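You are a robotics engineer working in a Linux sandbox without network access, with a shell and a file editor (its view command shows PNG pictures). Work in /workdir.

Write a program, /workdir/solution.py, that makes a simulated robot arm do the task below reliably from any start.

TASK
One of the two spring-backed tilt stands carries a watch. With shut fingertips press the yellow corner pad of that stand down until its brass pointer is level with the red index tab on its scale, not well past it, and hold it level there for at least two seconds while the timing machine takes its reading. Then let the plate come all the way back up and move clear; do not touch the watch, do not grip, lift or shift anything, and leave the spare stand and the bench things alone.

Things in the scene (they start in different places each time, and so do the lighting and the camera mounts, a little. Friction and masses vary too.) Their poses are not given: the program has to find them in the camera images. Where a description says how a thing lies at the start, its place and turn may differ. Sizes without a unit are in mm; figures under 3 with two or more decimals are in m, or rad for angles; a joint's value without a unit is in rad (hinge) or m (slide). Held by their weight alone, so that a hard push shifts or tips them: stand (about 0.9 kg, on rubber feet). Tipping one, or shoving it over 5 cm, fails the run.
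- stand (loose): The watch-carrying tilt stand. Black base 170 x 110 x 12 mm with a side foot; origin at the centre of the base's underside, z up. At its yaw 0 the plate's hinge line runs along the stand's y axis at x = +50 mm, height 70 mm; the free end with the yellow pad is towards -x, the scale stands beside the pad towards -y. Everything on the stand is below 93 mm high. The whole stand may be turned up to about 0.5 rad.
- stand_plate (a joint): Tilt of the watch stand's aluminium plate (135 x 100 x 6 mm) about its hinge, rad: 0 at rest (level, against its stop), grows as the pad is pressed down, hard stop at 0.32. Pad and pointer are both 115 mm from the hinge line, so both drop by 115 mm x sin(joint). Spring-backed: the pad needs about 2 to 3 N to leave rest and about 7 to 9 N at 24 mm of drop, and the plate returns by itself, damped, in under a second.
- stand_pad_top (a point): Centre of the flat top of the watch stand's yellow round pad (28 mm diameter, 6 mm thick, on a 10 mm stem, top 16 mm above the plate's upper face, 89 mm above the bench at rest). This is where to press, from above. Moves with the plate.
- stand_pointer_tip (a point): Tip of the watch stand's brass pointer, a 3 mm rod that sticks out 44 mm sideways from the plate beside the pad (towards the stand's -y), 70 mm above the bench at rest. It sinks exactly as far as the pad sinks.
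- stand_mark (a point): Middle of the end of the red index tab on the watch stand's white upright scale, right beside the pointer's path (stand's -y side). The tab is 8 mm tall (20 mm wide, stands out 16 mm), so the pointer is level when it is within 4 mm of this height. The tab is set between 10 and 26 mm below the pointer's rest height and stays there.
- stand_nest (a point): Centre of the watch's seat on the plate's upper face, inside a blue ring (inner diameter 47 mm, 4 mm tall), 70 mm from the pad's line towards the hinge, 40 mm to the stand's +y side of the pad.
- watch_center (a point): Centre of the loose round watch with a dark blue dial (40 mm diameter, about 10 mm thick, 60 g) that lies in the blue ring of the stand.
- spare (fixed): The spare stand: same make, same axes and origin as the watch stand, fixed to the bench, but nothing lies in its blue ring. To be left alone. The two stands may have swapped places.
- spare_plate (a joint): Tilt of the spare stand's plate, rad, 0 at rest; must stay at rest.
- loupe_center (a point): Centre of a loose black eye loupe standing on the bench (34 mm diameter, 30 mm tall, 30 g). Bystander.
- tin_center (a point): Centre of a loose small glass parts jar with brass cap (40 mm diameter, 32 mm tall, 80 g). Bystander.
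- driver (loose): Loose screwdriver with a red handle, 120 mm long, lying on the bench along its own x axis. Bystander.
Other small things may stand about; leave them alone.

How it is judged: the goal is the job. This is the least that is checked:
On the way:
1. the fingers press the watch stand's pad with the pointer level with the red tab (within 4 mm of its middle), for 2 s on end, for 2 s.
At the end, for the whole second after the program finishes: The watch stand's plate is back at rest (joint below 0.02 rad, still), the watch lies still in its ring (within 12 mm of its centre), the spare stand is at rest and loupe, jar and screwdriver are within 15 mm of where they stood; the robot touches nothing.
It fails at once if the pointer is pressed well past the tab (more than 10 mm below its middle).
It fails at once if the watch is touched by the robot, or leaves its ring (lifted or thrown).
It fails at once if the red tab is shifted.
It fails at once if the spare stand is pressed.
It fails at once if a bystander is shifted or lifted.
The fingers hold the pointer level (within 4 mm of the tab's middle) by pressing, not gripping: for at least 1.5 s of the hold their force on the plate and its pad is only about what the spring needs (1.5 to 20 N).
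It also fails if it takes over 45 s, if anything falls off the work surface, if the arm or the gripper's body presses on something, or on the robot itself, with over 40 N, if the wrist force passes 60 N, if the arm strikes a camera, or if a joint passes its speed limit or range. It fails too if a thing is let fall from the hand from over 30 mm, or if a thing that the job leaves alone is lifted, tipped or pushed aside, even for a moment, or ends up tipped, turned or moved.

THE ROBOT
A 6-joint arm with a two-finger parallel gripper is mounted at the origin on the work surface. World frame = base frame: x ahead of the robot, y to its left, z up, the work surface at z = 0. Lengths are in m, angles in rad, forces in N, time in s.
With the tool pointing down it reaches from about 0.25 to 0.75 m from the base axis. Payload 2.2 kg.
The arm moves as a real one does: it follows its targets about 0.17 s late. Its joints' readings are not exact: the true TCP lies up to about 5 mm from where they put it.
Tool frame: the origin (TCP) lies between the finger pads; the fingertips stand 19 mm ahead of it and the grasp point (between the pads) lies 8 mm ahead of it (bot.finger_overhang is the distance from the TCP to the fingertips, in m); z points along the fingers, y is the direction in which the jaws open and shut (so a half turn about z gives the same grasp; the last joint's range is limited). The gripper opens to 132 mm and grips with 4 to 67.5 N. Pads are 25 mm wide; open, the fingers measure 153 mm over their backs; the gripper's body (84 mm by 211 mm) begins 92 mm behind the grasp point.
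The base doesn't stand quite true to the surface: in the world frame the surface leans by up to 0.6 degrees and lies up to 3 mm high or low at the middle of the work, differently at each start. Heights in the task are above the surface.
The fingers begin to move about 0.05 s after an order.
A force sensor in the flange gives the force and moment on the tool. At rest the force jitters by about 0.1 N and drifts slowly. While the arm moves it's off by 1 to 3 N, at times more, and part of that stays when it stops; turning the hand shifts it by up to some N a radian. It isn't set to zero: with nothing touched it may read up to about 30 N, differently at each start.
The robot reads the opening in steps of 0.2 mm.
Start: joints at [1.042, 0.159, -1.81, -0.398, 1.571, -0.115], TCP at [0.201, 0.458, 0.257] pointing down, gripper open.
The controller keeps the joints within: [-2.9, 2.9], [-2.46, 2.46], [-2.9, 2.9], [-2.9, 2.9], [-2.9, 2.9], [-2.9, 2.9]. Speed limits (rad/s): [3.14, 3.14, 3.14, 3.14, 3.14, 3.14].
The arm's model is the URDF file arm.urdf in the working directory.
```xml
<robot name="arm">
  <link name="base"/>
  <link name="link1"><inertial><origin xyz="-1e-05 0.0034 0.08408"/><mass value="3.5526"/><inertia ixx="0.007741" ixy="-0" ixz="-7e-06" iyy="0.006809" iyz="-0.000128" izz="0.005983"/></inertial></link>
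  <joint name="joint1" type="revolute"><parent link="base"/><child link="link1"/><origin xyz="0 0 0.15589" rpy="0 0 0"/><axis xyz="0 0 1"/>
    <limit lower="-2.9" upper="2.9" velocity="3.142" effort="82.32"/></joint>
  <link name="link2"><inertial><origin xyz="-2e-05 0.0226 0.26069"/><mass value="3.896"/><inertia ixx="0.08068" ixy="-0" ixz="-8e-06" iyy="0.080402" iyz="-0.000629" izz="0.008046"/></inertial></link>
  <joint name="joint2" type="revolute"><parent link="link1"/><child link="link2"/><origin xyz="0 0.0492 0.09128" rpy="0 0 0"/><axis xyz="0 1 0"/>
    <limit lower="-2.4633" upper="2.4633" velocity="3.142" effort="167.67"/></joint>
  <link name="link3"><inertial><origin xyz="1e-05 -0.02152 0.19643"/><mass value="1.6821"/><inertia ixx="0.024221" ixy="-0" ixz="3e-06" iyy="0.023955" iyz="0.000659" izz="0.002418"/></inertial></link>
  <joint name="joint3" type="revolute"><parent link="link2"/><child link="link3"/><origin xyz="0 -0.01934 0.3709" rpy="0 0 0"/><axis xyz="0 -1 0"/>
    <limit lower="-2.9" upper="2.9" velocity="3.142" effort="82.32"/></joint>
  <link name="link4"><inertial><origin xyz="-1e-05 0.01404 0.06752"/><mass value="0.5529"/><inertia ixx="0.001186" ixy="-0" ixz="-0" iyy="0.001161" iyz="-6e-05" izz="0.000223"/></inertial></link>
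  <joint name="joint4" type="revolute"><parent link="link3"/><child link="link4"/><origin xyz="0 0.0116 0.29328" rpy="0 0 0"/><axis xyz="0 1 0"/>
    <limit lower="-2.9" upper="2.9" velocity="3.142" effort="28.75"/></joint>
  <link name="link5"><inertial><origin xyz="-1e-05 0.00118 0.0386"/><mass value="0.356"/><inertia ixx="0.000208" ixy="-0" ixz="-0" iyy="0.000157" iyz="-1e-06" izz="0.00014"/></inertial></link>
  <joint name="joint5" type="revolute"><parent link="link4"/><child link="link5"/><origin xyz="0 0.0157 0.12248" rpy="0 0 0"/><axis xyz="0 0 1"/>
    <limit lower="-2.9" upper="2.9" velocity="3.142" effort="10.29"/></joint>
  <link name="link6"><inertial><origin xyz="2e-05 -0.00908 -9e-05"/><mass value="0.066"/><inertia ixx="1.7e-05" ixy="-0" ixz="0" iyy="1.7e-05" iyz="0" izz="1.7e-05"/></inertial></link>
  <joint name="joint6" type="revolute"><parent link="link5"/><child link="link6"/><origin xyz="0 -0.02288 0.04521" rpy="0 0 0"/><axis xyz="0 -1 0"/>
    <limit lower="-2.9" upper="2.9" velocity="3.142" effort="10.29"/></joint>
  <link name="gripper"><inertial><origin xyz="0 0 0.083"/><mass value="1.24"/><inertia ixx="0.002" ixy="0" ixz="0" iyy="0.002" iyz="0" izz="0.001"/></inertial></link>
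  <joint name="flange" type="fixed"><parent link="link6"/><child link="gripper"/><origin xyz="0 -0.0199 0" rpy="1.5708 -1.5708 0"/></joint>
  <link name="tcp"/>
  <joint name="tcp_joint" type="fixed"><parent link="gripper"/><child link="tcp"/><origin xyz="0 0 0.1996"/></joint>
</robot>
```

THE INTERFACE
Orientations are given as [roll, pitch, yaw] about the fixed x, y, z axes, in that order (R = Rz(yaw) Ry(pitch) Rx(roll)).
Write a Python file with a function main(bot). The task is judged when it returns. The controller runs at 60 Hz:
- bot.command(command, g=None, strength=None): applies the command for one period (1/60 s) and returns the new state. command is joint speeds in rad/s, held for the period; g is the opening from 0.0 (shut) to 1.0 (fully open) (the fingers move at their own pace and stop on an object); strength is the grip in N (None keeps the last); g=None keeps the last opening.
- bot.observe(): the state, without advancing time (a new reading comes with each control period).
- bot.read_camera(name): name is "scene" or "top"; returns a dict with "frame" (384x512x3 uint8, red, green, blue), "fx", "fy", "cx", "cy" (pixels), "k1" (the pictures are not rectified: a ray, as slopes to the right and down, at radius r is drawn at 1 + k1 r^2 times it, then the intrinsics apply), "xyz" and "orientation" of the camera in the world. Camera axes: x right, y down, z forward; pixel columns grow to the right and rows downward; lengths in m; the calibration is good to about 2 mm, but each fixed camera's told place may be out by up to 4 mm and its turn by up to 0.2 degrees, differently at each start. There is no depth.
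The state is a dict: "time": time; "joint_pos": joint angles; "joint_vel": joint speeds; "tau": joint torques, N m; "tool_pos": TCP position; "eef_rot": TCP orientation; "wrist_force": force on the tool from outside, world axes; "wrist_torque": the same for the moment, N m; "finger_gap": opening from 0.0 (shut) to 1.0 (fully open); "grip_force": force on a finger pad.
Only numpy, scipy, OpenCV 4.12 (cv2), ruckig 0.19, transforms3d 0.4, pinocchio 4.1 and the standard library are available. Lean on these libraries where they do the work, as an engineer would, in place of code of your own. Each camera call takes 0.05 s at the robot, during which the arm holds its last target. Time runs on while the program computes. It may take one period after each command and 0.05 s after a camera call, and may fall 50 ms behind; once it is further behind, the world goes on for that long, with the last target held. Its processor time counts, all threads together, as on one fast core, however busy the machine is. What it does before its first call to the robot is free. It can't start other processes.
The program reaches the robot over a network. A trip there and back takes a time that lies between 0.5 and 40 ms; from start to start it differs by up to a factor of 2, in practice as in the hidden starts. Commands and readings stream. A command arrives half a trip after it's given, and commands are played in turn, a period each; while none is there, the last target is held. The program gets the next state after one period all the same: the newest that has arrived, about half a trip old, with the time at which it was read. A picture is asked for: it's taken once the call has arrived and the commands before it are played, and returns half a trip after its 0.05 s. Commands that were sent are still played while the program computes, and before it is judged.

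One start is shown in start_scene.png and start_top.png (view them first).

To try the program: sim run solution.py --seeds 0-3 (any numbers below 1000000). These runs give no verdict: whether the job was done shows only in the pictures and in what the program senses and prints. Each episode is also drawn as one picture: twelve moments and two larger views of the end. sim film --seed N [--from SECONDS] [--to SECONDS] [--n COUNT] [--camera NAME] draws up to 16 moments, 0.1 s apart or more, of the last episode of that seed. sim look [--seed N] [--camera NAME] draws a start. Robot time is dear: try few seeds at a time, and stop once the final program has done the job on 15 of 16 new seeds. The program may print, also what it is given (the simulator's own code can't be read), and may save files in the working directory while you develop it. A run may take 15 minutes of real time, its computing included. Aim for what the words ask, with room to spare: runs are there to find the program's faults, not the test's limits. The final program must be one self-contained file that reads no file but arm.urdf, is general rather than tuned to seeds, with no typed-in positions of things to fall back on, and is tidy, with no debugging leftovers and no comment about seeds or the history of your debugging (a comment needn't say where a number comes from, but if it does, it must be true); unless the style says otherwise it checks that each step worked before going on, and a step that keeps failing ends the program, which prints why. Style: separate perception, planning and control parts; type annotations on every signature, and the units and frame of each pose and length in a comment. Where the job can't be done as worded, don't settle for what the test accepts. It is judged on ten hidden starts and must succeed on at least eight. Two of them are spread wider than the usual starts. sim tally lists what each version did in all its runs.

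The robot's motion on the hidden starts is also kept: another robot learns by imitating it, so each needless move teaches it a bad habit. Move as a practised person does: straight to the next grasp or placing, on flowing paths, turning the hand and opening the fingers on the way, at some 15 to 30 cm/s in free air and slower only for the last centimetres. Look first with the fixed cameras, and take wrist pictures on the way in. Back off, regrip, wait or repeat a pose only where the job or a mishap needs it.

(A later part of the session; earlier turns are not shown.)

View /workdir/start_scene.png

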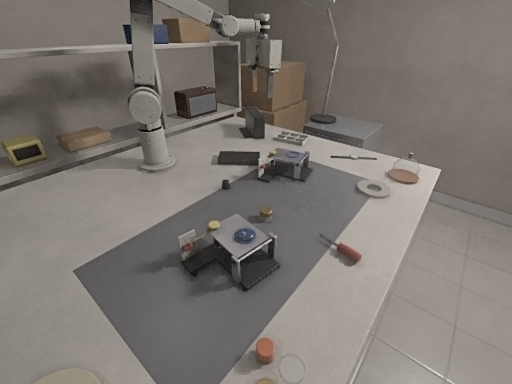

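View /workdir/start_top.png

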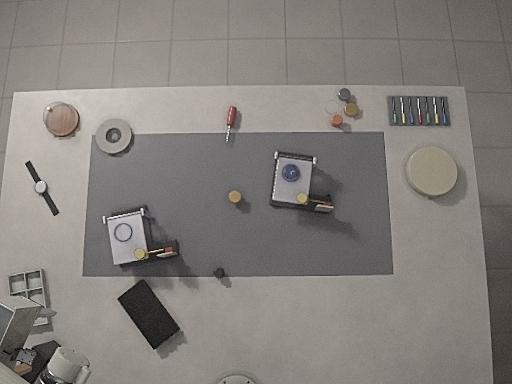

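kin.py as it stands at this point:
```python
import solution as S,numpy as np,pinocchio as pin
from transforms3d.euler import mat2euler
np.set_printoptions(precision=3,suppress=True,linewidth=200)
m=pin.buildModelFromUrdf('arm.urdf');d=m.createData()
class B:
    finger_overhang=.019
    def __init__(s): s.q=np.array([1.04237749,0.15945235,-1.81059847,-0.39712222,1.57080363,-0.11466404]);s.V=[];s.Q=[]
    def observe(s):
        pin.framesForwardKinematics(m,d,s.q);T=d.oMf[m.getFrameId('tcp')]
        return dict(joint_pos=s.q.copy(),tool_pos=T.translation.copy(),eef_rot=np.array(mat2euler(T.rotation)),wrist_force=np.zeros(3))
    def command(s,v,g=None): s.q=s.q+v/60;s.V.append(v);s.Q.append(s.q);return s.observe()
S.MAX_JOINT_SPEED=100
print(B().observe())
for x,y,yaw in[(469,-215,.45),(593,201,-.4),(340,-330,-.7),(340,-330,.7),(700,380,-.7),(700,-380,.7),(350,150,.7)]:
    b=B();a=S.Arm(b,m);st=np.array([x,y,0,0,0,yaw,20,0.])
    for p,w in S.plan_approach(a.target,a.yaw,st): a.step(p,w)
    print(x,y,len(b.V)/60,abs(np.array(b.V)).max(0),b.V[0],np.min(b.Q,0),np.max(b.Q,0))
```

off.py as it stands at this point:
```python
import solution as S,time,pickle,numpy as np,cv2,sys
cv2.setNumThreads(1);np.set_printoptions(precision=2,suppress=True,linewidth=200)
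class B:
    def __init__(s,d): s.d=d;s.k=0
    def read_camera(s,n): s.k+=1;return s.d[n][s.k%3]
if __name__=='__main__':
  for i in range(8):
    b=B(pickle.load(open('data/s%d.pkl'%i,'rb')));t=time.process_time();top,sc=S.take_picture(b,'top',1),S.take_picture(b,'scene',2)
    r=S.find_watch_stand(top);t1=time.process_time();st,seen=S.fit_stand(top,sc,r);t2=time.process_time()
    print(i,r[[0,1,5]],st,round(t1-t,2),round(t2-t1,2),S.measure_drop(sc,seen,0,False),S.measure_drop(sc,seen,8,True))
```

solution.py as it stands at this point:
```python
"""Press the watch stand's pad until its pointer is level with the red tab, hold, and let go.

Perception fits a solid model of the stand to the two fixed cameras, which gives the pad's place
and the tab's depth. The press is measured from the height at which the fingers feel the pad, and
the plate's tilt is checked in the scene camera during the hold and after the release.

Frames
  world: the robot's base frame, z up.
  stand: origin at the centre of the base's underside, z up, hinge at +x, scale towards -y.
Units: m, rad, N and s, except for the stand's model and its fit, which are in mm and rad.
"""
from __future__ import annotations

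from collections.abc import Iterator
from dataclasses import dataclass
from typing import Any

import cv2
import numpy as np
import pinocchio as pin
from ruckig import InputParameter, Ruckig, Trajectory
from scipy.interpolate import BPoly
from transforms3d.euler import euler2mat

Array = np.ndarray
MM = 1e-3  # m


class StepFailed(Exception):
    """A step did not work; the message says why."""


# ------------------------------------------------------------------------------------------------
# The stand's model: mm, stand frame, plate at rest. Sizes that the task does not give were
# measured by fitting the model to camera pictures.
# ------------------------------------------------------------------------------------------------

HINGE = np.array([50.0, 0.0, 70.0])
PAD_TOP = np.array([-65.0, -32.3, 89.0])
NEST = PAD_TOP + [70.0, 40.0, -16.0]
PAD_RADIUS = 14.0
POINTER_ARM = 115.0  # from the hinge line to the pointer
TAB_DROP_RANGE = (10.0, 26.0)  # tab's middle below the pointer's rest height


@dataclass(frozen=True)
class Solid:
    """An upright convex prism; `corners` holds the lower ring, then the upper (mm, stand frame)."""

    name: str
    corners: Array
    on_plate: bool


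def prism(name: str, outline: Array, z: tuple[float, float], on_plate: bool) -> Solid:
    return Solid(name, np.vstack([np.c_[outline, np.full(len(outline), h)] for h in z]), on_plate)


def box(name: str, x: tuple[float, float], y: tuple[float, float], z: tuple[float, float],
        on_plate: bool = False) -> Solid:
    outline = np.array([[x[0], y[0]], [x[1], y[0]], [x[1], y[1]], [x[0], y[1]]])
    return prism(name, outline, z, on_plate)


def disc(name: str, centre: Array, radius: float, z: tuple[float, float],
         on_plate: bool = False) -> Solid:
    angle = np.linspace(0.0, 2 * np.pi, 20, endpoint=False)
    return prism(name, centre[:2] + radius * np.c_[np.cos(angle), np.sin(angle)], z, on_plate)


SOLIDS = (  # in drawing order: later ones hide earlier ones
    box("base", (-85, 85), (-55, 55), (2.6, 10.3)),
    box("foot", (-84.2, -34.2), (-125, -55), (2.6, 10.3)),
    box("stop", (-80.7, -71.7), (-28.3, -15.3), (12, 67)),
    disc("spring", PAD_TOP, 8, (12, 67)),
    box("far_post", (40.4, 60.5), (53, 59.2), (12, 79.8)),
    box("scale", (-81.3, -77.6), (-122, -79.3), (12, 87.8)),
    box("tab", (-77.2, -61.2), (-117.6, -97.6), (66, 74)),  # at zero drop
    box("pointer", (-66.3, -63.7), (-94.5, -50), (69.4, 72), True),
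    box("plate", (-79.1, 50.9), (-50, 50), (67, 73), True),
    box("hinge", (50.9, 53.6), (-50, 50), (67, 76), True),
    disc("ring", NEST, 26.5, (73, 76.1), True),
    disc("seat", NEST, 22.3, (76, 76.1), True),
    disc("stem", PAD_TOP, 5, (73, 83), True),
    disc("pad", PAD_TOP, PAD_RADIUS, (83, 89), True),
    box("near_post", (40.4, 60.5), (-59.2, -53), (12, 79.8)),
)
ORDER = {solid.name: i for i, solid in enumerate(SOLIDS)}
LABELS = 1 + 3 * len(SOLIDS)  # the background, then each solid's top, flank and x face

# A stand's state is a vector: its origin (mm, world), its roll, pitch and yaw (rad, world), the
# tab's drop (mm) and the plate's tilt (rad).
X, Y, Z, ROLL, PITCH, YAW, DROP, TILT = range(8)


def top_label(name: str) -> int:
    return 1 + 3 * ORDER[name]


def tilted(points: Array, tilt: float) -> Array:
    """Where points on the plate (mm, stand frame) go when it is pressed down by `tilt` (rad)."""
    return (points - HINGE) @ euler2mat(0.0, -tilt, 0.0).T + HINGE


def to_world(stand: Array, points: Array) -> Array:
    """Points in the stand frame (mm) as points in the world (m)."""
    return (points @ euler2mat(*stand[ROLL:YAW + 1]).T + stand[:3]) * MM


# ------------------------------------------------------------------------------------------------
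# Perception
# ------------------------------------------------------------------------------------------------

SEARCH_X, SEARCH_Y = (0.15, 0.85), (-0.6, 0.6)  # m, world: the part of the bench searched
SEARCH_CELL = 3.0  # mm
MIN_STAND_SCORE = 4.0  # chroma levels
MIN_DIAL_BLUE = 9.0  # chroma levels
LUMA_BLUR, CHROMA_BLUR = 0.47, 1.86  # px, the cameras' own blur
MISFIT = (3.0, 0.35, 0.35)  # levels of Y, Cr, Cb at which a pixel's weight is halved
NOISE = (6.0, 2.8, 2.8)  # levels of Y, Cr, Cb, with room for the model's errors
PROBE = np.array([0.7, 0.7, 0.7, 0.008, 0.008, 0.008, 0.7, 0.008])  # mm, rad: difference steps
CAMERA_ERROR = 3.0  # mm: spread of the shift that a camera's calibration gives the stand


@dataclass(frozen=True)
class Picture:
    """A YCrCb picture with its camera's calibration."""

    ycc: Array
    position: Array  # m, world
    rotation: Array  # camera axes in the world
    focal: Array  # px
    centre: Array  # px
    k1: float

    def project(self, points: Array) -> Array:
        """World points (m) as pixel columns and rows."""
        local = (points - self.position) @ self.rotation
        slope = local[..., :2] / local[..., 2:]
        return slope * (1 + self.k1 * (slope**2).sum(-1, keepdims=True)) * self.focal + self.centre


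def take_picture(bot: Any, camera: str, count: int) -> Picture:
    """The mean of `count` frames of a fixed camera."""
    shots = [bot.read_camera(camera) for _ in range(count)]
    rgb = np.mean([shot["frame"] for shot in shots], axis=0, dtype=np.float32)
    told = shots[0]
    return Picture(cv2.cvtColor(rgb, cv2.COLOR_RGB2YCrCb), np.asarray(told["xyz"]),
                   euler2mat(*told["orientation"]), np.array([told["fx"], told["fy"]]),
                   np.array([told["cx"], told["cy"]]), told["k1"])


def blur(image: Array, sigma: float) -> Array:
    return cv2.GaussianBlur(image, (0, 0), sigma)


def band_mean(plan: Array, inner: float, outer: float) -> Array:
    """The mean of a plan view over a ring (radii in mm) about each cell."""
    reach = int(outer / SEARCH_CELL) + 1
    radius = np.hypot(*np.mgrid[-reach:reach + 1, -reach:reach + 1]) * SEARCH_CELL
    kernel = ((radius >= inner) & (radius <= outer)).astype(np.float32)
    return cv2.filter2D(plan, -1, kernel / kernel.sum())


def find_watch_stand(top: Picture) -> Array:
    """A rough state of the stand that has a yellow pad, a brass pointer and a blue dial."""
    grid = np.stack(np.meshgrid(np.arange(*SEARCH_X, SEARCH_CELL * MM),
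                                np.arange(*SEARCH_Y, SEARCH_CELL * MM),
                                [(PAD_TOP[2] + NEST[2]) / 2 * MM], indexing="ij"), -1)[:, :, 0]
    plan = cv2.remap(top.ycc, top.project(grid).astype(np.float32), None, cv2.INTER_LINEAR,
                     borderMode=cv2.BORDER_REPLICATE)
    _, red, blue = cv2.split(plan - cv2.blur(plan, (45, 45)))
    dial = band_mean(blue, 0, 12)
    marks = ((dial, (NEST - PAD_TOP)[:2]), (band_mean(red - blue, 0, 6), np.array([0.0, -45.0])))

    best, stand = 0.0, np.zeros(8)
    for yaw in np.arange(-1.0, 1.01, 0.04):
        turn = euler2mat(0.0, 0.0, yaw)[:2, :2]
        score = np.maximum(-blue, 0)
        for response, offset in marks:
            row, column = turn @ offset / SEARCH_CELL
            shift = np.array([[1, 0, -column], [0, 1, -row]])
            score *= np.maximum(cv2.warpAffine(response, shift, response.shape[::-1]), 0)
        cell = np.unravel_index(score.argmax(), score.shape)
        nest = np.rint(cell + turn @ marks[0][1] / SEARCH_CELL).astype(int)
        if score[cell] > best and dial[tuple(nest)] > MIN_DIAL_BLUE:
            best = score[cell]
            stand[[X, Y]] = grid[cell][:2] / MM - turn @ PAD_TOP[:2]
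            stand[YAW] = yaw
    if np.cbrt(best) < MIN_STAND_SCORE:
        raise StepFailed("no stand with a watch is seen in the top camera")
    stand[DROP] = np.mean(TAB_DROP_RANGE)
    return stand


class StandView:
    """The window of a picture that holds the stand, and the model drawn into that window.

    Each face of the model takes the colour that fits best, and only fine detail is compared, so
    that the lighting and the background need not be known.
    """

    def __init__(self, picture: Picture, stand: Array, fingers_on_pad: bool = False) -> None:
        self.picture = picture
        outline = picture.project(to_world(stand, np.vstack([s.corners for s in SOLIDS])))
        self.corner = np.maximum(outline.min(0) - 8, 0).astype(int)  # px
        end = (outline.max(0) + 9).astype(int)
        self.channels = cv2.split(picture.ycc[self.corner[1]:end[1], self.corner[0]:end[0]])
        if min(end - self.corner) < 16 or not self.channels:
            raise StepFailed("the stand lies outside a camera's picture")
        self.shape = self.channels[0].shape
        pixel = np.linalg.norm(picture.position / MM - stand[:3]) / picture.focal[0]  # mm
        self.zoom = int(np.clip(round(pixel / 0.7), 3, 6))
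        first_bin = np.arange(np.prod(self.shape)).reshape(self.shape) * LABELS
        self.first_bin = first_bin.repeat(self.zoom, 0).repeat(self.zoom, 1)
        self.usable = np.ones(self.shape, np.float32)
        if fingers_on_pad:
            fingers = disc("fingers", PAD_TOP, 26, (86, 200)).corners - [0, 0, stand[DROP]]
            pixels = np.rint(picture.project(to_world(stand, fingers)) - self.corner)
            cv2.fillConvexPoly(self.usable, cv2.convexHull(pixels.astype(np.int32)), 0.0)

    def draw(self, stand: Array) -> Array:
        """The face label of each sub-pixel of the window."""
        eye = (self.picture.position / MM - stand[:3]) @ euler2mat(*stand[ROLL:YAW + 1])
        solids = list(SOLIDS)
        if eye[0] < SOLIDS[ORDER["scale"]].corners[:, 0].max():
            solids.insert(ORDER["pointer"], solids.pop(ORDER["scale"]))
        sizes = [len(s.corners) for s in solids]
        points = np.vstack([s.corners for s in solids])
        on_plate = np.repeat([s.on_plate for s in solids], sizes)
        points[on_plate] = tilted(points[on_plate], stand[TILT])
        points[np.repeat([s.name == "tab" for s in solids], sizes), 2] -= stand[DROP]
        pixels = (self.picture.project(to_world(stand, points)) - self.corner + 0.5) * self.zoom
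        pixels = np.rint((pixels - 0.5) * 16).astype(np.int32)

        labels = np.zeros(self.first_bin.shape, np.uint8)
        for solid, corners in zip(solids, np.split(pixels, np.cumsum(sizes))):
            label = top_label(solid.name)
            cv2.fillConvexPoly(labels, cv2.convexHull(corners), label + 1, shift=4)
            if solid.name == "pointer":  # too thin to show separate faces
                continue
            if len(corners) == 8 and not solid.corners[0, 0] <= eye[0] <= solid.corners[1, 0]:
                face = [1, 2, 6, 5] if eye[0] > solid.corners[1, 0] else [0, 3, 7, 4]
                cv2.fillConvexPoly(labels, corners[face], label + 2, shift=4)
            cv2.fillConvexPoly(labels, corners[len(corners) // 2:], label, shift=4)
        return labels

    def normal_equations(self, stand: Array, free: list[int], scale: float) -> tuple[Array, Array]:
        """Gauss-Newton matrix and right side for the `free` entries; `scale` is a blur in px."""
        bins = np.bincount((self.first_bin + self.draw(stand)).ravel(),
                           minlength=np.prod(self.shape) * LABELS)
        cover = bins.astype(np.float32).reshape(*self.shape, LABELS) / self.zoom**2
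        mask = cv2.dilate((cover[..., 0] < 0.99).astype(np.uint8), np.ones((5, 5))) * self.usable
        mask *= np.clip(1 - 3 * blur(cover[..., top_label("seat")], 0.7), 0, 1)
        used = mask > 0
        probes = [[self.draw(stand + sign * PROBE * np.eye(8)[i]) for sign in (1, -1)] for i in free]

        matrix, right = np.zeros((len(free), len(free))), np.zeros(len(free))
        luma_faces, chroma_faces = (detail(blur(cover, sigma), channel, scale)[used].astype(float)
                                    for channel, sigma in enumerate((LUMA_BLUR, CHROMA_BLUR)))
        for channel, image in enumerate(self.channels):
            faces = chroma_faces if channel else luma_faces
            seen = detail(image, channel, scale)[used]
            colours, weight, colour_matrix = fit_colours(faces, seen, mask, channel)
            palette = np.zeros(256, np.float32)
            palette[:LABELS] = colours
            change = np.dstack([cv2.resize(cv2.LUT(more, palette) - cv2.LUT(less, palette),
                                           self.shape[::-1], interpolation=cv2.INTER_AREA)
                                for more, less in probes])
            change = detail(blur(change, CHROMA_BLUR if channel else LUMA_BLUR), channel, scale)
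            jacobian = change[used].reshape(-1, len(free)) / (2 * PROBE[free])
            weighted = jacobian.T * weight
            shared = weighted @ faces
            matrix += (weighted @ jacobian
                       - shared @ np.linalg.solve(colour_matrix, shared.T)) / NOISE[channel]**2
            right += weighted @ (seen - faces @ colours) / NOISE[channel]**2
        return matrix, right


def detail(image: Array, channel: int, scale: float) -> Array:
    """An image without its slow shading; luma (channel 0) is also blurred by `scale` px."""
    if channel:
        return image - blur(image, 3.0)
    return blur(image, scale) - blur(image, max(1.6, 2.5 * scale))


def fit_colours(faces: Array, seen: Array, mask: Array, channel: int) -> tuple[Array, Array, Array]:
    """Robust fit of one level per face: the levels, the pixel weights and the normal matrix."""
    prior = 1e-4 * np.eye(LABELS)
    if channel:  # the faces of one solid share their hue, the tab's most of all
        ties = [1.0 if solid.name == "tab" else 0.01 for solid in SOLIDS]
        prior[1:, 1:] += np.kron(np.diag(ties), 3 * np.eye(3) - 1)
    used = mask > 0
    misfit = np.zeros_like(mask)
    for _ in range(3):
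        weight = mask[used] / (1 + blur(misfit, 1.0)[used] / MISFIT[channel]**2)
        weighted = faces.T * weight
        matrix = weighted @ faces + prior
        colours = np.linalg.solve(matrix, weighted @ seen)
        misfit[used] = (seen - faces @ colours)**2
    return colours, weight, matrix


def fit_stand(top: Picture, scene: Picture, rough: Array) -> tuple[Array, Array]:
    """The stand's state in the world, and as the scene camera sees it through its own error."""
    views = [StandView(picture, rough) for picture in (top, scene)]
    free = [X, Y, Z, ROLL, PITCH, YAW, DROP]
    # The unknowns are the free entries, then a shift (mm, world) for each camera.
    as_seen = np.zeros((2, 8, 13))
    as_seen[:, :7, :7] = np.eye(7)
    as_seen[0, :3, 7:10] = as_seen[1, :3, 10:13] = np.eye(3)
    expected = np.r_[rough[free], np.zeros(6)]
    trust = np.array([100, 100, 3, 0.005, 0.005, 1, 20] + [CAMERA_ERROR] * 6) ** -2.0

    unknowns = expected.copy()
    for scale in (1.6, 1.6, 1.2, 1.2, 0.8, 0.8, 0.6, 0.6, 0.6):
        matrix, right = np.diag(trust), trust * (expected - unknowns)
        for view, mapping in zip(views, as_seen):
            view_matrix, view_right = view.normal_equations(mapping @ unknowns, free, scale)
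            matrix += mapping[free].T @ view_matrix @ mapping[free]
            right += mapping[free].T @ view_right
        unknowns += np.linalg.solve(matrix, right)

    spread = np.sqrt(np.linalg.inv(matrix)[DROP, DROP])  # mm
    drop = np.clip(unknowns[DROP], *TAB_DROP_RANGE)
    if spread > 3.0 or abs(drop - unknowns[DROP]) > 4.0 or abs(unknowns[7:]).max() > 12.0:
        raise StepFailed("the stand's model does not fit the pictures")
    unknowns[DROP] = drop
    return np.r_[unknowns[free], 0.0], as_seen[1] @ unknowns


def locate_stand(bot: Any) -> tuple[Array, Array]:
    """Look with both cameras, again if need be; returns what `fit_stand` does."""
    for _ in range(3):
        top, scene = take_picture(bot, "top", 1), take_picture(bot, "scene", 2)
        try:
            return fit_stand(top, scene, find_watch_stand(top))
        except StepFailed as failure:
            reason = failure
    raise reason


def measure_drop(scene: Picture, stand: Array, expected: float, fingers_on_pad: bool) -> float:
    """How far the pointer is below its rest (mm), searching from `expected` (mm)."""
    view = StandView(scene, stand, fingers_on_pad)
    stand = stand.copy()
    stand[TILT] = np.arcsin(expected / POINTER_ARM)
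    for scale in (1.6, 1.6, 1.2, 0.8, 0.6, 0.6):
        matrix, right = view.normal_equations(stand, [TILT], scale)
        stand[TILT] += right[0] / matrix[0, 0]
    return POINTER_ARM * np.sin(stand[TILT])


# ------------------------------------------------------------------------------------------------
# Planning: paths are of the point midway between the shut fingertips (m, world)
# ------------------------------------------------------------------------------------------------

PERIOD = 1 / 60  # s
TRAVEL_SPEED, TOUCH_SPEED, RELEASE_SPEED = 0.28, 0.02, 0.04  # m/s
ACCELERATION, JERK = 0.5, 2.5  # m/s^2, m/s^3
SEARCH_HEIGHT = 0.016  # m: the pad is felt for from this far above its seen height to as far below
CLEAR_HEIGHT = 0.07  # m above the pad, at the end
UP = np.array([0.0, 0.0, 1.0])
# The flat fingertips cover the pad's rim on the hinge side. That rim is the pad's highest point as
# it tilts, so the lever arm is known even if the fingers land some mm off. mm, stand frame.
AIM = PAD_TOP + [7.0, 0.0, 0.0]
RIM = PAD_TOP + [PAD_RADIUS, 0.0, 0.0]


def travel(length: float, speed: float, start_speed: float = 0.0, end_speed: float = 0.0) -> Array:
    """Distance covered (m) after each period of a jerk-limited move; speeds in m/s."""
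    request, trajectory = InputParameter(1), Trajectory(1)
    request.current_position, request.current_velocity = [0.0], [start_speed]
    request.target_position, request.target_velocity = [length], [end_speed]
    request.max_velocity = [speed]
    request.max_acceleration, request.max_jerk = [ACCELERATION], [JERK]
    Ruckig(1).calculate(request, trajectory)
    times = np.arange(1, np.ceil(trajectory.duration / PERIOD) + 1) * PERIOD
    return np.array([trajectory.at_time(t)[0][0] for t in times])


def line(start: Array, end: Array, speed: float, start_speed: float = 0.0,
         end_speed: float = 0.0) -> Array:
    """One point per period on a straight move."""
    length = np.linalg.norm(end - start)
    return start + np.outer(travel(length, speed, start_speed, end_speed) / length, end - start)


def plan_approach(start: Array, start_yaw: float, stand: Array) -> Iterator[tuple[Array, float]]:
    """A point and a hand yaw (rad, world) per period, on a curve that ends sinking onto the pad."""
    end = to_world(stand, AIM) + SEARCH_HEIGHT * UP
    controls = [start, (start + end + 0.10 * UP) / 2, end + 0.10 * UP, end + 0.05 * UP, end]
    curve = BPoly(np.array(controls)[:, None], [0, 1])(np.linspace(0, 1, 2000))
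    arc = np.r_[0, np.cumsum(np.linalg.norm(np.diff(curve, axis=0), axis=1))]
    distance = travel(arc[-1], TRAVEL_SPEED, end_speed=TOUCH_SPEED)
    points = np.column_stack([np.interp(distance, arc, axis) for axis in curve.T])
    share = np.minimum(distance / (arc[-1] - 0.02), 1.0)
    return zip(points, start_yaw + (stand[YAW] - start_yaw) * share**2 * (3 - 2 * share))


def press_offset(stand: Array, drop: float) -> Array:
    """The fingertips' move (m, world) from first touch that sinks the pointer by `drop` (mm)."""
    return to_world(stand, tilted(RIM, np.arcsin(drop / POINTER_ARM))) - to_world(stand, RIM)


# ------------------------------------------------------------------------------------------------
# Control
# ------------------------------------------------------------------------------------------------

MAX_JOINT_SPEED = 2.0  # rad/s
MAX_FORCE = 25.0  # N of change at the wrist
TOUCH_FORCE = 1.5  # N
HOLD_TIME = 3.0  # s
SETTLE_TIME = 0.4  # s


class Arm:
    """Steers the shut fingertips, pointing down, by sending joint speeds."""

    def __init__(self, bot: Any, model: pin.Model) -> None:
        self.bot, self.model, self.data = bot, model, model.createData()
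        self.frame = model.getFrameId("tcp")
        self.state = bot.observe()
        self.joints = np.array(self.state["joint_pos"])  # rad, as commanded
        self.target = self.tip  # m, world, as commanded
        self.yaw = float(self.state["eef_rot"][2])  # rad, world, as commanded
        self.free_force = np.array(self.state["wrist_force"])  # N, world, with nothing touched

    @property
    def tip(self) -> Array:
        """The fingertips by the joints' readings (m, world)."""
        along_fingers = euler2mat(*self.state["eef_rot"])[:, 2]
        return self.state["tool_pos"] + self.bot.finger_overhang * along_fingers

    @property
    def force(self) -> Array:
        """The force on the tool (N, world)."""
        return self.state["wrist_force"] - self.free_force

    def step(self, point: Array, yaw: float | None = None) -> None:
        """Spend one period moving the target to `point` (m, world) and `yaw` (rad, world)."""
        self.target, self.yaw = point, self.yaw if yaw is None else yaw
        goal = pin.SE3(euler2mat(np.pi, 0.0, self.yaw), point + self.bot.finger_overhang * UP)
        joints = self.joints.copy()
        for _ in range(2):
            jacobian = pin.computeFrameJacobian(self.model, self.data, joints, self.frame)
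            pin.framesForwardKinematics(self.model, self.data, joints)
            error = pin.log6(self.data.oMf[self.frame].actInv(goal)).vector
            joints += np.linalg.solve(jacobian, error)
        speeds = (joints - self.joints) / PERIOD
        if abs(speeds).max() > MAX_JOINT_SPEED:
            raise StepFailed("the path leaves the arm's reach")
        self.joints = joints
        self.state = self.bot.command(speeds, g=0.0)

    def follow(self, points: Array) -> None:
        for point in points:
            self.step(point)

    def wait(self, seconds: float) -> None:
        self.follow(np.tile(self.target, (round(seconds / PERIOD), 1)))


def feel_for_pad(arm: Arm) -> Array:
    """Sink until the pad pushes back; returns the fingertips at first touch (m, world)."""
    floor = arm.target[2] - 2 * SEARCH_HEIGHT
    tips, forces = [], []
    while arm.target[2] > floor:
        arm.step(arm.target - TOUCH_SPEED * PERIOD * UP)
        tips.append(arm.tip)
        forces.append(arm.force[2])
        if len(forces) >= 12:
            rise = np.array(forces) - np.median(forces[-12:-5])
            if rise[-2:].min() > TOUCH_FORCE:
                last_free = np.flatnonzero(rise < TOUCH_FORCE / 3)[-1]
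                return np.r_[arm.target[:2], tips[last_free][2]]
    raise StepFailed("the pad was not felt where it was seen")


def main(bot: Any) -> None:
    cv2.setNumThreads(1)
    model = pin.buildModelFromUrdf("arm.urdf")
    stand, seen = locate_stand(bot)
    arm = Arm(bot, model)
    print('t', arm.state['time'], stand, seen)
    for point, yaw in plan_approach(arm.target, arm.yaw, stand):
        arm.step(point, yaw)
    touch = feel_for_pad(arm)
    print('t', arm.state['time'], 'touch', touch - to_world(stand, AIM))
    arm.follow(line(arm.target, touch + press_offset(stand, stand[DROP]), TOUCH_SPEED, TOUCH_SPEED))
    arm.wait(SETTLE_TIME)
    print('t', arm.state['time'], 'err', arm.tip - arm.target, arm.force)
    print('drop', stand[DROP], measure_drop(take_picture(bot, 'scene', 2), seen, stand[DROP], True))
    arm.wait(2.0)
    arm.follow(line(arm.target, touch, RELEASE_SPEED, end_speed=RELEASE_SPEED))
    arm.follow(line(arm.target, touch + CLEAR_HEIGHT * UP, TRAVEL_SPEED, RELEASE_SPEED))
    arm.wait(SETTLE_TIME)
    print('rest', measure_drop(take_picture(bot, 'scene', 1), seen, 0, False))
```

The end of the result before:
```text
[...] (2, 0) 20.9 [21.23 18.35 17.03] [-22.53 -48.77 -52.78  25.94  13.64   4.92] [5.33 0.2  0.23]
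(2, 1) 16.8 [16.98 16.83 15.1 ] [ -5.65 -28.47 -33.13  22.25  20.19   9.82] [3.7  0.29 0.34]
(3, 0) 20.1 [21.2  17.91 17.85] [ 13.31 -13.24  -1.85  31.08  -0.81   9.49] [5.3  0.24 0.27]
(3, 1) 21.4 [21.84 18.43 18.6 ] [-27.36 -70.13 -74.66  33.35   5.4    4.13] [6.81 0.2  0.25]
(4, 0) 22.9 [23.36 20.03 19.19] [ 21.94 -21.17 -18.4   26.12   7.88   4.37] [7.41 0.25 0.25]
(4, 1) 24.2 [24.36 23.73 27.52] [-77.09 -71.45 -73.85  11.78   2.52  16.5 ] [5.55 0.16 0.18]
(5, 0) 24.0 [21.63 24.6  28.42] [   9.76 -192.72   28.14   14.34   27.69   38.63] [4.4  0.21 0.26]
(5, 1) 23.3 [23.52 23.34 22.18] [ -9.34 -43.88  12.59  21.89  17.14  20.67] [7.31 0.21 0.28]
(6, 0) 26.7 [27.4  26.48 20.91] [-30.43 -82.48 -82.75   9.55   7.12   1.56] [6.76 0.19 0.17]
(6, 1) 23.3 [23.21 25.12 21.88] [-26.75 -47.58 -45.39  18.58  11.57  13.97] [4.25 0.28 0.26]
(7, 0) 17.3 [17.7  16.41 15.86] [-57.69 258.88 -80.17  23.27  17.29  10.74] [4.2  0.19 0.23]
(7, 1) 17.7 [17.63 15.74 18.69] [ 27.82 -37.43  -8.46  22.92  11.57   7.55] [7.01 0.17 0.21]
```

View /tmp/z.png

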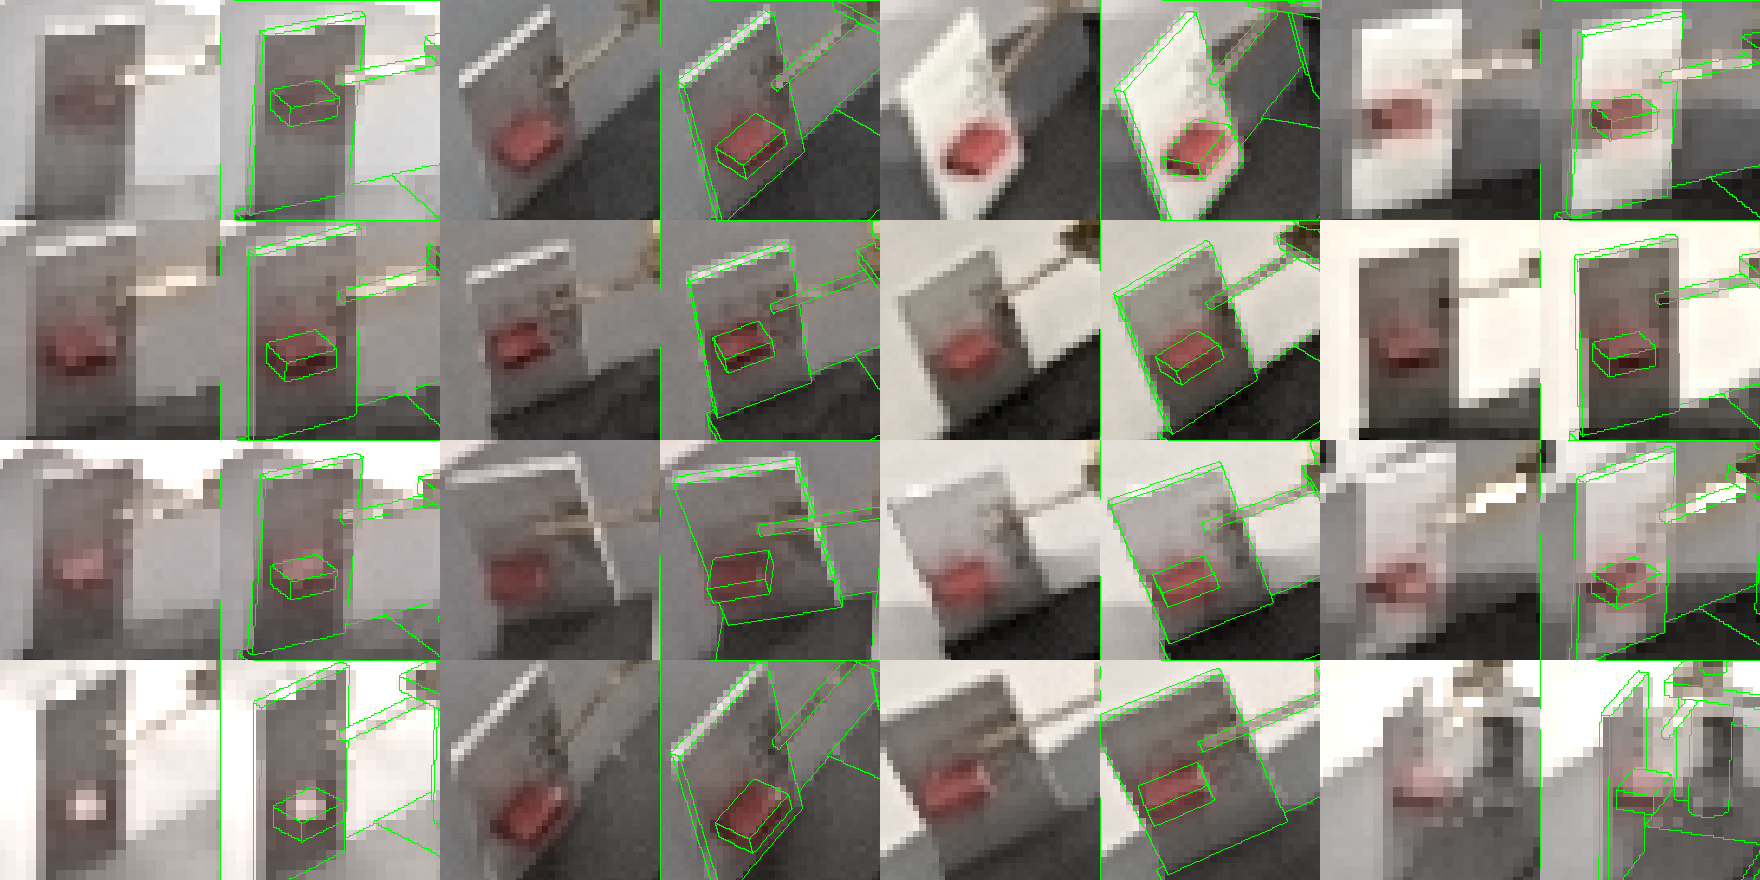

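```bash
cd /workdir; python - <<'E'
s=open('solution.py').read()
def rep(a,b):
    global s
    assert s.count(a)==1,a
    s=s.replace(a,b)
rep("from scipy.interpolate import BPoly\n","from scipy.interpolate import BPoly\nfrom scipy.spatial.transform import Rotation, Slerp\n")
rep("(-77.2, -61.2), (-117.6, -97.6)","(-76.5, -61.2), (-117.7, -97.7)")
rep('''    prior = 1e-4 * np.eye(LABELS)
    if channel:  # the faces of one solid share their hue, the tab's most of all
        ties = [1.0 if solid.name == "tab" else 0.01 for solid in SOLIDS]
        prior[1:, 1:] += np.kron(np.diag(ties), 3 * np.eye(3) - 1)
''','''    # The faces of one solid are drawn towards one level: loosely in luma, more firmly in chroma.
    ties = np.full(len(SOLIDS), 0.01 if channel else 0.001)
    if channel:
        ties[ORDER["tab"]] = 0.1
    prior = 1e-4 * np.eye(LABELS)
    prior[1:, 1:] += np.kron(np.diag(ties), 3 * np.eye(3) - 1)
''')
a=s.index("    def normal_equations");b=s.index("def detail")
s=s[:a]+'''    def shade(self, stand: Array, scale: float) -> tuple[Array, list[Shading]]:
        """The pixels compared, and each channel's fit to them; `scale` is a blur in px."""
        bins = np.bincount((self.first_bin + self.draw(stand)).ravel(),
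                           minlength=np.prod(self.shape) * LABELS)
        cover = bins.astype(np.float32).reshape(*self.shape, LABELS) / self.zoom**2
        mask = cv2.dilate((cover[..., 0] < 0.99).astype(np.uint8), np.ones((5, 5))) * self.usable
        mask *= np.clip(1 - 3 * blur(cover[..., top_label("seat")], 0.7), 0, 1)  # not the watch
        used = mask > 0
        faces = [detail(blur(cover, LENS_BLUR[c]), c, scale)[used].astype(float) for c in (0, 1)]
        return used, [fit_shading(faces[min(c, 1)], detail(image, c, scale)[used], mask, c)
                      for c, image in enumerate(self.channels)]

    def match(self, stand: Array) -> float:
        """How much of the window's detail the model explains in this state."""
        return sum(np.log((MISFIT[c]**2 + fit.seen**2) / (MISFIT[c]**2 + fit.residual**2)).sum()
                   for c, fit in enumerate(self.shade(stand, 0.8)[1]))

    def normal_equations(self, stand: Array, free: list[int], scale: float) -> tuple[Array, Array]:
        """Gauss-Newton matrix and right side for the `free` entries of the state."""
        used, fits = self.shade(stand, scale)
        probes = [(self.draw(stand + step), self.draw(stand - step))
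                  for step in np.diag(PROBE)[free]]
        matrix, right = np.zeros((len(free), len(free))), np.zeros(len(free))
        for c, fit in enumerate(fits):
            palette = np.pad(fit.levels, (0, 256 - LABELS)).astype(np.float32)
            change = np.dstack([cv2.resize(cv2.LUT(more, palette) - cv2.LUT(less, palette),
                                           self.shape[::-1], interpolation=cv2.INTER_AREA)
                                for more, less in probes])
            change = detail(blur(change, LENS_BLUR[c]), c, scale)
            jacobian = change[used].reshape(-1, len(free)) / (2 * PROBE[free])
            weighted = jacobian.T * fit.weight / NOISE[c]**2
            shared = (jacobian.T * fit.weight) @ fit.faces / NOISE[c]
            matrix += weighted @ jacobian - shared @ np.linalg.solve(fit.matrix, shared.T)
            right += weighted @ fit.residual
        return matrix, right


'''+s[b:]
rep("LUMA_BLUR, CHROMA_BLUR = 0.47, 1.86  # px, the cameras' own blur","LENS_BLUR = (0.47, 1.86, 1.86)  # px: the cameras' own blur of Y, Cr, Cb")
rep('''def fit_colours(faces: Array, seen: Array, mask: Array, channel: int) -> tuple[Array, Array, Array]:
    """Robust fit of one level per face: the levels, the pixel weights and the normal matrix."""''','''def fit_shading(faces: Array, seen: Array, mask: Array, channel: int) -> Shading:
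    """Fit one level per face, giving little weight to pixels with shadows' edges or glints."""''')
rep('''        colours = np.linalg.solve(matrix, weighted @ seen)
        misfit[used] = (seen - faces @ colours)**2
    return colours, weight, matrix''','''        levels = np.linalg.solve(matrix, weighted @ seen)
        residual = seen - faces @ levels
        misfit[used] = residual**2
    return Shading(faces, seen, levels, residual, weight, matrix)''')
rep('''class StandView:''','''@dataclass(frozen=True)
class Shading:
    """The model's faces fitted to one channel of a picture."""

    faces: Array  # each face's share of each pixel
    seen: Array  # per pixel
    levels: Array  # per face
    residual: Array  # per pixel
    weight: Array  # per pixel
    matrix: Array  # of the normal equations for the levels


class StandView:''')
a=s.index("def measure_drop");b=s.index("# ----",a)
s=s[:a]+'''def measure_drop(bot: Any, as_seen: Array, fingers_on_pad: bool) -> float:
    """How far the scene camera shows the pointer below its rest (mm)."""
    view = StandView(take_picture(bot, "scene", 2), as_seen, fingers_on_pad)
    stand = max((np.r_[as_seen[:TILT], tilt] for tilt in np.linspace(0.0, MAX_TILT, 12)),
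                key=view.match)
    for scale in (0.8, 0.8, 0.6, 0.6):
        matrix, right = view.normal_equations(stand, [TILT], scale)
        stand[TILT] += right[0] / matrix[0, 0]
    return float(POINTER_ARM * np.sin(stand[TILT]))


'''+s[b:]
rep("TAB_DROP_RANGE = (","MAX_TILT = 0.32  # rad\nTAB_DROP_RANGE = (")
a=s.index("def plan_approach")
s=s[:a]+'''def plan_approach(start: Array, hand: Array, stand: Array) -> Iterator[tuple[Array, Array]]:
    """A point and the hand's rotation matrix (world) per period, ending in a sink onto the pad."""
    end = to_world(stand, AIM) + SEARCH_HEIGHT * UP
    controls = [start, (start + end + ARCH * UP) / 2, end + ARCH * UP, end + ARCH / 2 * UP, end]
    curve = BPoly(np.array(controls)[:, None], [0, 1])(np.linspace(0, 1, 2000))
    arc = np.r_[0, np.cumsum(np.linalg.norm(np.diff(curve, axis=0), axis=1))]
    distance = travel(arc[-1], TRAVEL_SPEED, end_speed=TOUCH_SPEED)
    points = np.column_stack([np.interp(distance, arc, axis) for axis in curve.T])
    turn = Slerp([0, 1], Rotation.from_matrix([hand, euler2mat(np.pi, 0.0, stand[YAW])]))
    share = np.minimum(distance / (arc[-1] - SEARCH_HEIGHT), 1.0)
    return zip(points, turn(np.clip(share**2 * (3 - 2 * share), 0, 1)).as_matrix())


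def plan_release(start: Array, touch: Array) -> Array:
    """One point per period: ease the pad back up to `touch`, then rise clear without a stop."""
    ease = line(start, touch, RELEASE_SPEED, end_speed=RELEASE_SPEED)
    return np.vstack([ease, line(ease[-1], touch + CLEAR_HEIGHT * UP, TRAVEL_SPEED, RELEASE_SPEED)])


def press_depth(drop: float) -> float:
    """How far below first touch (m) the fingertips go to sink the pointer by `drop` (mm)."""
    return (RIM[2] - tilted(RIM, np.arcsin(drop / POINTER_ARM))[2]) * MM


# ------------------------------------------------------------------------------------------------
# Control
# ------------------------------------------------------------------------------------------------

MAX_JOINT_SPEED = 2.0  # rad/s
SHUT = 0.03  # share of the full opening
TOUCH_STEP = 1.8  # N: rise in the upward force that marks the pad
HOLD_FORCE = (1.5, 20.0)  # N, upward
SERVO_GAIN = 2.5  # 1/s, low enough for the arm's lag
SIDE_YIELD = 0.0005  # m/s per N: the fingers go with the pad as it swings, and don't drag it
GIVE = 0.0005  # m of the press that is lost in the fingers and doesn't show in the joints
DEPTH_TOLERANCE = 0.0005  # m
LEVEL_TOLERANCE, REST_TOLERANCE = 2.0, 3.0  # mm of the pointer, as the camera sees it
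HOLD_TIME, SETTLE_TIME = 2.6, 0.25  # s


class Arm:
    """Steers the shut fingertips by sending joint speeds."""

    def __init__(self, bot: Any, model: pin.Model) -> None:
        self.bot, self.model, self.data = bot, model, model.createData()
        self.frame = model.getFrameId("tcp")
        self.state = bot.observe()
        self.joints = np.array(self.state["joint_pos"])  # rad, as commanded
        self.target = self.tip  # m, world, as commanded
        self.hand = euler2mat(*self.state["eef_rot"])  # world, as commanded
        self.free_force = np.array(self.state["wrist_force"])  # N, world, with nothing touched

    @property
    def tip(self) -> Array:
        """The fingertips by the joints' readings (m, world)."""
        along_fingers = euler2mat(*self.state["eef_rot"])[:, 2]
        return self.state["tool_pos"] + self.bot.finger_overhang * along_fingers

    @property
    def force(self) -> Array:
        """The force on the tool (N, world)."""
        return self.state["wrist_force"] - self.free_force

    def step(self, point: Array, hand: Array | None = None) -> None:
        """Spend one period moving the target to `point` (m, world) and turning it to `hand`."""
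        hand = self.hand if hand is None else hand
        goal = pin.SE3(hand, point - self.bot.finger_overhang * hand[:, 2])
        joints = self.joints.copy()
        for _ in range(2):
            jacobian = pin.computeFrameJacobian(self.model, self.data, joints, self.frame)
            pin.framesForwardKinematics(self.model, self.data, joints)
            error = pin.log6(self.data.oMf[self.frame].actInv(goal)).vector
            joints += np.linalg.solve(jacobian, error)
        speeds = (joints - self.joints) / PERIOD
        if abs(speeds).max() > MAX_JOINT_SPEED:
            raise StepFailed("the path leaves the arm's reach")
        self.joints, self.target, self.hand = joints, point, hand
        self.state = self.bot.command(speeds, g=0.0)

    def follow(self, points: Array) -> None:
        """Pass through `points` (m, world), one per period."""
        for point in points:
            self.step(point)

    def wait(self, seconds: float) -> None:
        self.follow(np.tile(self.target, (round(seconds / PERIOD), 1)))


def approach(arm: Arm, stand: Array) -> None:
    """Travel to just above the pad, shutting the fingers and turning the hand on the way."""
    for point, hand in plan_approach(arm.target, arm.hand, stand):
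        arm.step(point, hand)
    if arm.state["finger_gap"] > SHUT:
        raise StepFailed("the fingers did not shut")


def find_force_step(upward: Array) -> int | None:
    """The index of the last reading (N) before a lasting rise, if there is one."""
    count = len(upward)
    splits = np.arange(8, count - 1)
    if not len(splits):
        return None
    rise = np.array([upward[k:].mean() - upward[:k].mean() for k in splits])
    best = np.argmax(rise * np.sqrt(splits * (count - splits)))
    lasting = count - splits[best] >= 5
    return int(splits[best]) - 1 if lasting and rise[best] > TOUCH_STEP else None


def feel_for_pad(arm: Arm) -> Array:
    """Sink until the pad pushes back; returns the fingertips at first touch (m, world)."""
    floor = arm.target[2] - 2 * SEARCH_HEIGHT - 0.006  # m: allows for the lag and the detection
    heights, forces = deque(maxlen=30), deque(maxlen=30)
    while arm.target[2] > floor:
        arm.step(arm.target - TOUCH_SPEED * PERIOD * UP)
        heights.append(arm.tip[2])
        forces.append(arm.force)
        last_free = find_force_step(np.array(forces)[:, 2])
        if last_free is not None:
            arm.free_force = arm.free_force + np.mean(list(forces)[:last_free + 1], axis=0)
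            return np.r_[arm.target[:2], heights[last_free]]
    raise StepFailed("the pad was not felt where it was seen")


def press_to(arm: Arm, height: float) -> None:
    """Bring the fingertips to `height` (m, world) against the spring."""
    for _ in range(round(4.0 / PERIOD)):
        error = height - arm.tip[2]
        if abs(error) < DEPTH_TOLERANCE:
            arm.wait(SETTLE_TIME)
            return
        if np.linalg.norm(arm.force) > HOLD_FORCE[1]:
            raise StepFailed("the pad resists more than its spring would")
        sink = np.clip(SERVO_GAIN * error, -TOUCH_SPEED, TOUCH_SPEED)
        arm.step(arm.target + PERIOD * np.r_[SIDE_YIELD * arm.force[:2], sink])
    raise StepFailed("the fingers did not reach the depth of the press")


def level_pointer(arm: Arm, touch: Array, as_seen: Array) -> float:
    """Press until the camera shows the pointer at the tab; returns since when (s) it has been."""
    wanted = as_seen[DROP]  # mm
    height = touch[2] - press_depth(wanted) - GIVE  # m, world
    for _ in range(3):
        press_to(arm, height)
        since = arm.state["time"]
        drop = measure_drop(arm.bot, as_seen, fingers_on_pad=True)
        print(f"pointer is {drop:.1f} mm down, tab {wanted:.1f} mm")
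        if abs(drop - wanted) <= LEVEL_TOLERANCE:
            return since
        height -= np.clip(press_depth(wanted) - press_depth(drop), -0.006, 0.006)
    raise StepFailed("the pointer would not come level with the tab")


def hold(arm: Arm, since: float) -> None:
    """Keep still until the pointer has been level for the hold time from `since` (s)."""
    while arm.state["time"] < since + HOLD_TIME:
        arm.step(arm.target)
        if not HOLD_FORCE[0] < arm.force[2] < HOLD_FORCE[1]:
            raise StepFailed(f"the force on the pad became {arm.force[2]:.1f} N in the hold")


def check_rest(arm: Arm, as_seen: Array) -> None:
    """See that the plate has come back up."""
    for _ in range(3):
        arm.wait(SETTLE_TIME)
        drop = measure_drop(arm.bot, as_seen, fingers_on_pad=False)
        if abs(drop) < REST_TOLERANCE:
            print(f"plate is back at rest, pointer {drop:.1f} mm down")
            return
    raise StepFailed("the plate did not come back to rest")


def take_reading(bot: Any, model: pin.Model) -> None:
    """The whole job. Whatever happens at the pad, the fingers leave it upwards."""
    stand, as_seen = locate_stand(bot)
    arm = Arm(bot, model)
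    approach(arm, stand)
    touch = arm.target  # m, world: stands in for the first touch until that is felt
    try:
        touch = feel_for_pad(arm)
        hold(arm, level_pointer(arm, touch, as_seen))
    finally:
        arm.follow(plan_release(arm.target, touch))
    check_rest(arm, as_seen)


def main(bot: Any) -> None:
    cv2.setNumThreads(1)
    try:
        take_reading(bot, pin.buildModelFromUrdf("arm.urdf"))
    except StepFailed as failure:
        print(f"stopped: {failure}")
'''
rep("from collections.abc","from collections import deque\nfrom collections.abc")
rep("CLEAR_HEIGHT = 0.07","ARCH = 0.10  # m: how far above its end the approach aims before it curves down\nCLEAR_HEIGHT = 0.07")
open('solution.py','w').write(s)
E
cat > off.py <<'E'
import solution as S,time,pickle,numpy as np,cv2,sys
cv2.setNumThreads(1);np.set_printoptions(precision=2,suppress=True,linewidth=200)
src=open('solution.py').read().replace("    if np.cbrt(best) <","    print('   score %.1f dial %.1f other %.1f'%(np.cbrt(best),D,np.cbrt(A[np.hypot(*(grid[...,:2]-to_world(stand,PAD_TOP)[:2]).transpose(2,0,1))>.08].max())),end=' ')\n    if np.cbrt(best) <").replace("            best = score[cell]","            best = score[cell];D=dial[tuple(nest)]").replace("        cell = np.unr","        A=np.maximum(A,score)\n        cell = np.unr").replace("    best, stand = 0.0","    A=0\n    best, stand = 0.0")
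exec(src,S.__dict__)
class B:
    def __init__(s,d): s.d=d;s.k=0
    def read_camera(s,n): s.k+=1;return s.d[n][s.k%3]
if __name__=='__main__':
  for i in range(8):
    b=B(pickle.load(open('data/s%d.pkl'%i,'rb')));o=[]
    for k in range(2):
      st,seen=S.locate_stand(b);o.append(st[6]);b.k+=1
    print(i,st,np.array(o),round(S.measure_drop(b,seen,False),2),round(S.measure_drop(b,seen,True),2))
E
export OMP_NUM_THREADS=1 OPENBLAS_NUM_THREADS=1; python off.py
sed -i 's/a.yaw/a.hand/' kin.py; python kin.py | tail -3
python - <<'E'
s=open('/workdir/wrap.txt').read()
s+='''
_ffp=feel_for_pad;_ls=locate_stand;_hold=hold;_G={}
def locate_stand(b):
    r=_ls(b);_G['s']=r[0];print('stand',r[0],'cam',r[1][:3]-r[0][:3]);return r
def feel_for_pad(a):
    t=_ffp(a);_G['t']=t;print('touch dz %.1f at %.2f'%(1e3*(t-to_world(_G['s'],AIM))[2],a.state['time']));return t
def hold(a,s):
    _hold(a,s);print('hold from %.2f'%s,'F',a.force,'tip',(a.tip-_G['t'])*1e3,'plan %.1f'%(press_depth(_G['s'][6])*1e3))
'''
open('/workdir/wrap.txt','w').write(s)
E
```

```text
   score 18.8 dial 19.8 other 9.3    score 18.9 dial 19.7 other 9.4 0 [607.31 314.42   4.22   0.01   0.01  -0.49  13.91   0.  ] [10.   13.91] -0.3 -0.41
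   score 20.2 dial 15.4 other 10.5    score 20.2 dial 15.4 other 10.5 1 [ 468.97 -215.13   -0.95    0.      0.01    0.45   22.19    0.  ] [22.39 22.19] 0.01 1.36
   score 14.6 dial 12.9 other 8.3    score 14.8 dial 13.0 other 8.4 2 [593.78 201.8    0.08  -0.    -0.01  -0.41  20.85   0.  ] [20.45 20.85] -0.29 -0.48
   score 14.5 dial 13.0 other 6.7    score 14.4 dial 12.9 other 6.7 3 [ 434.23 -210.79   -3.43   -0.     -0.01    0.08   19.12    0.  ] [19.47 19.12] 0.2 0.31
   score 14.1 dial 16.0 other 8.0    score 14.4 dial 16.0 other 7.9 4 [594.39 348.51   1.43  -0.01   0.    -0.42  21.53   0.  ] [21.66 21.53] -0.42 -0.6
   score 16.1 dial 13.2 other 7.3    score 16.1 dial 13.2 other 7.3 5 [ 406.17 -252.6    -2.11    0.      0.     -0.21   24.97    0.  ] [24.63 24.97] 0.09 0.15
   score 12.3 dial 11.4 other 8.2    score 12.4 dial 11.4 other 8.0 6 [550.68 206.78   1.84  -0.01   0.    -0.12  26.     0.  ] [26. 26.] -0.02 0.07
   score 16.5 dial 13.9 other 8.4    score 16.6 dial 13.9 other 8.5 7 [ 499.93 -314.91   -0.8    -0.     -0.     -0.28   17.58    0.  ] [17.98 17.58] 0.17 -0.29
700 380 2.4833333333333334 [0.448 0.644 0.83  0.306 0.001 1.305] [-0.  0.  0. -0. -0. -0.] [ 0.477  0.159 -1.811 -0.4    1.571 -0.15 ] [ 1.042  0.944 -0.938 -0.244  1.571  1.178]
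700 -380 4.5 [0.718 0.934 1.576 0.643 0.001 0.579] [-0. -0. -0. -0. -0. -0.] [-0.65  -0.121 -2.139 -0.496  1.57  -1.35 ] [ 1.042  1.199 -0.391  0.     1.571 -0.115]
350 150 2.316666666666667 [0.794 0.567 0.545 0.98  0.001 0.475] [-0. -0. -0. -0. -0. -0.] [ 0.093 -0.218 -2.562 -1.03   1.57  -0.607] [ 1.042  0.159 -1.811 -0.397  1.571 -0.115]
```

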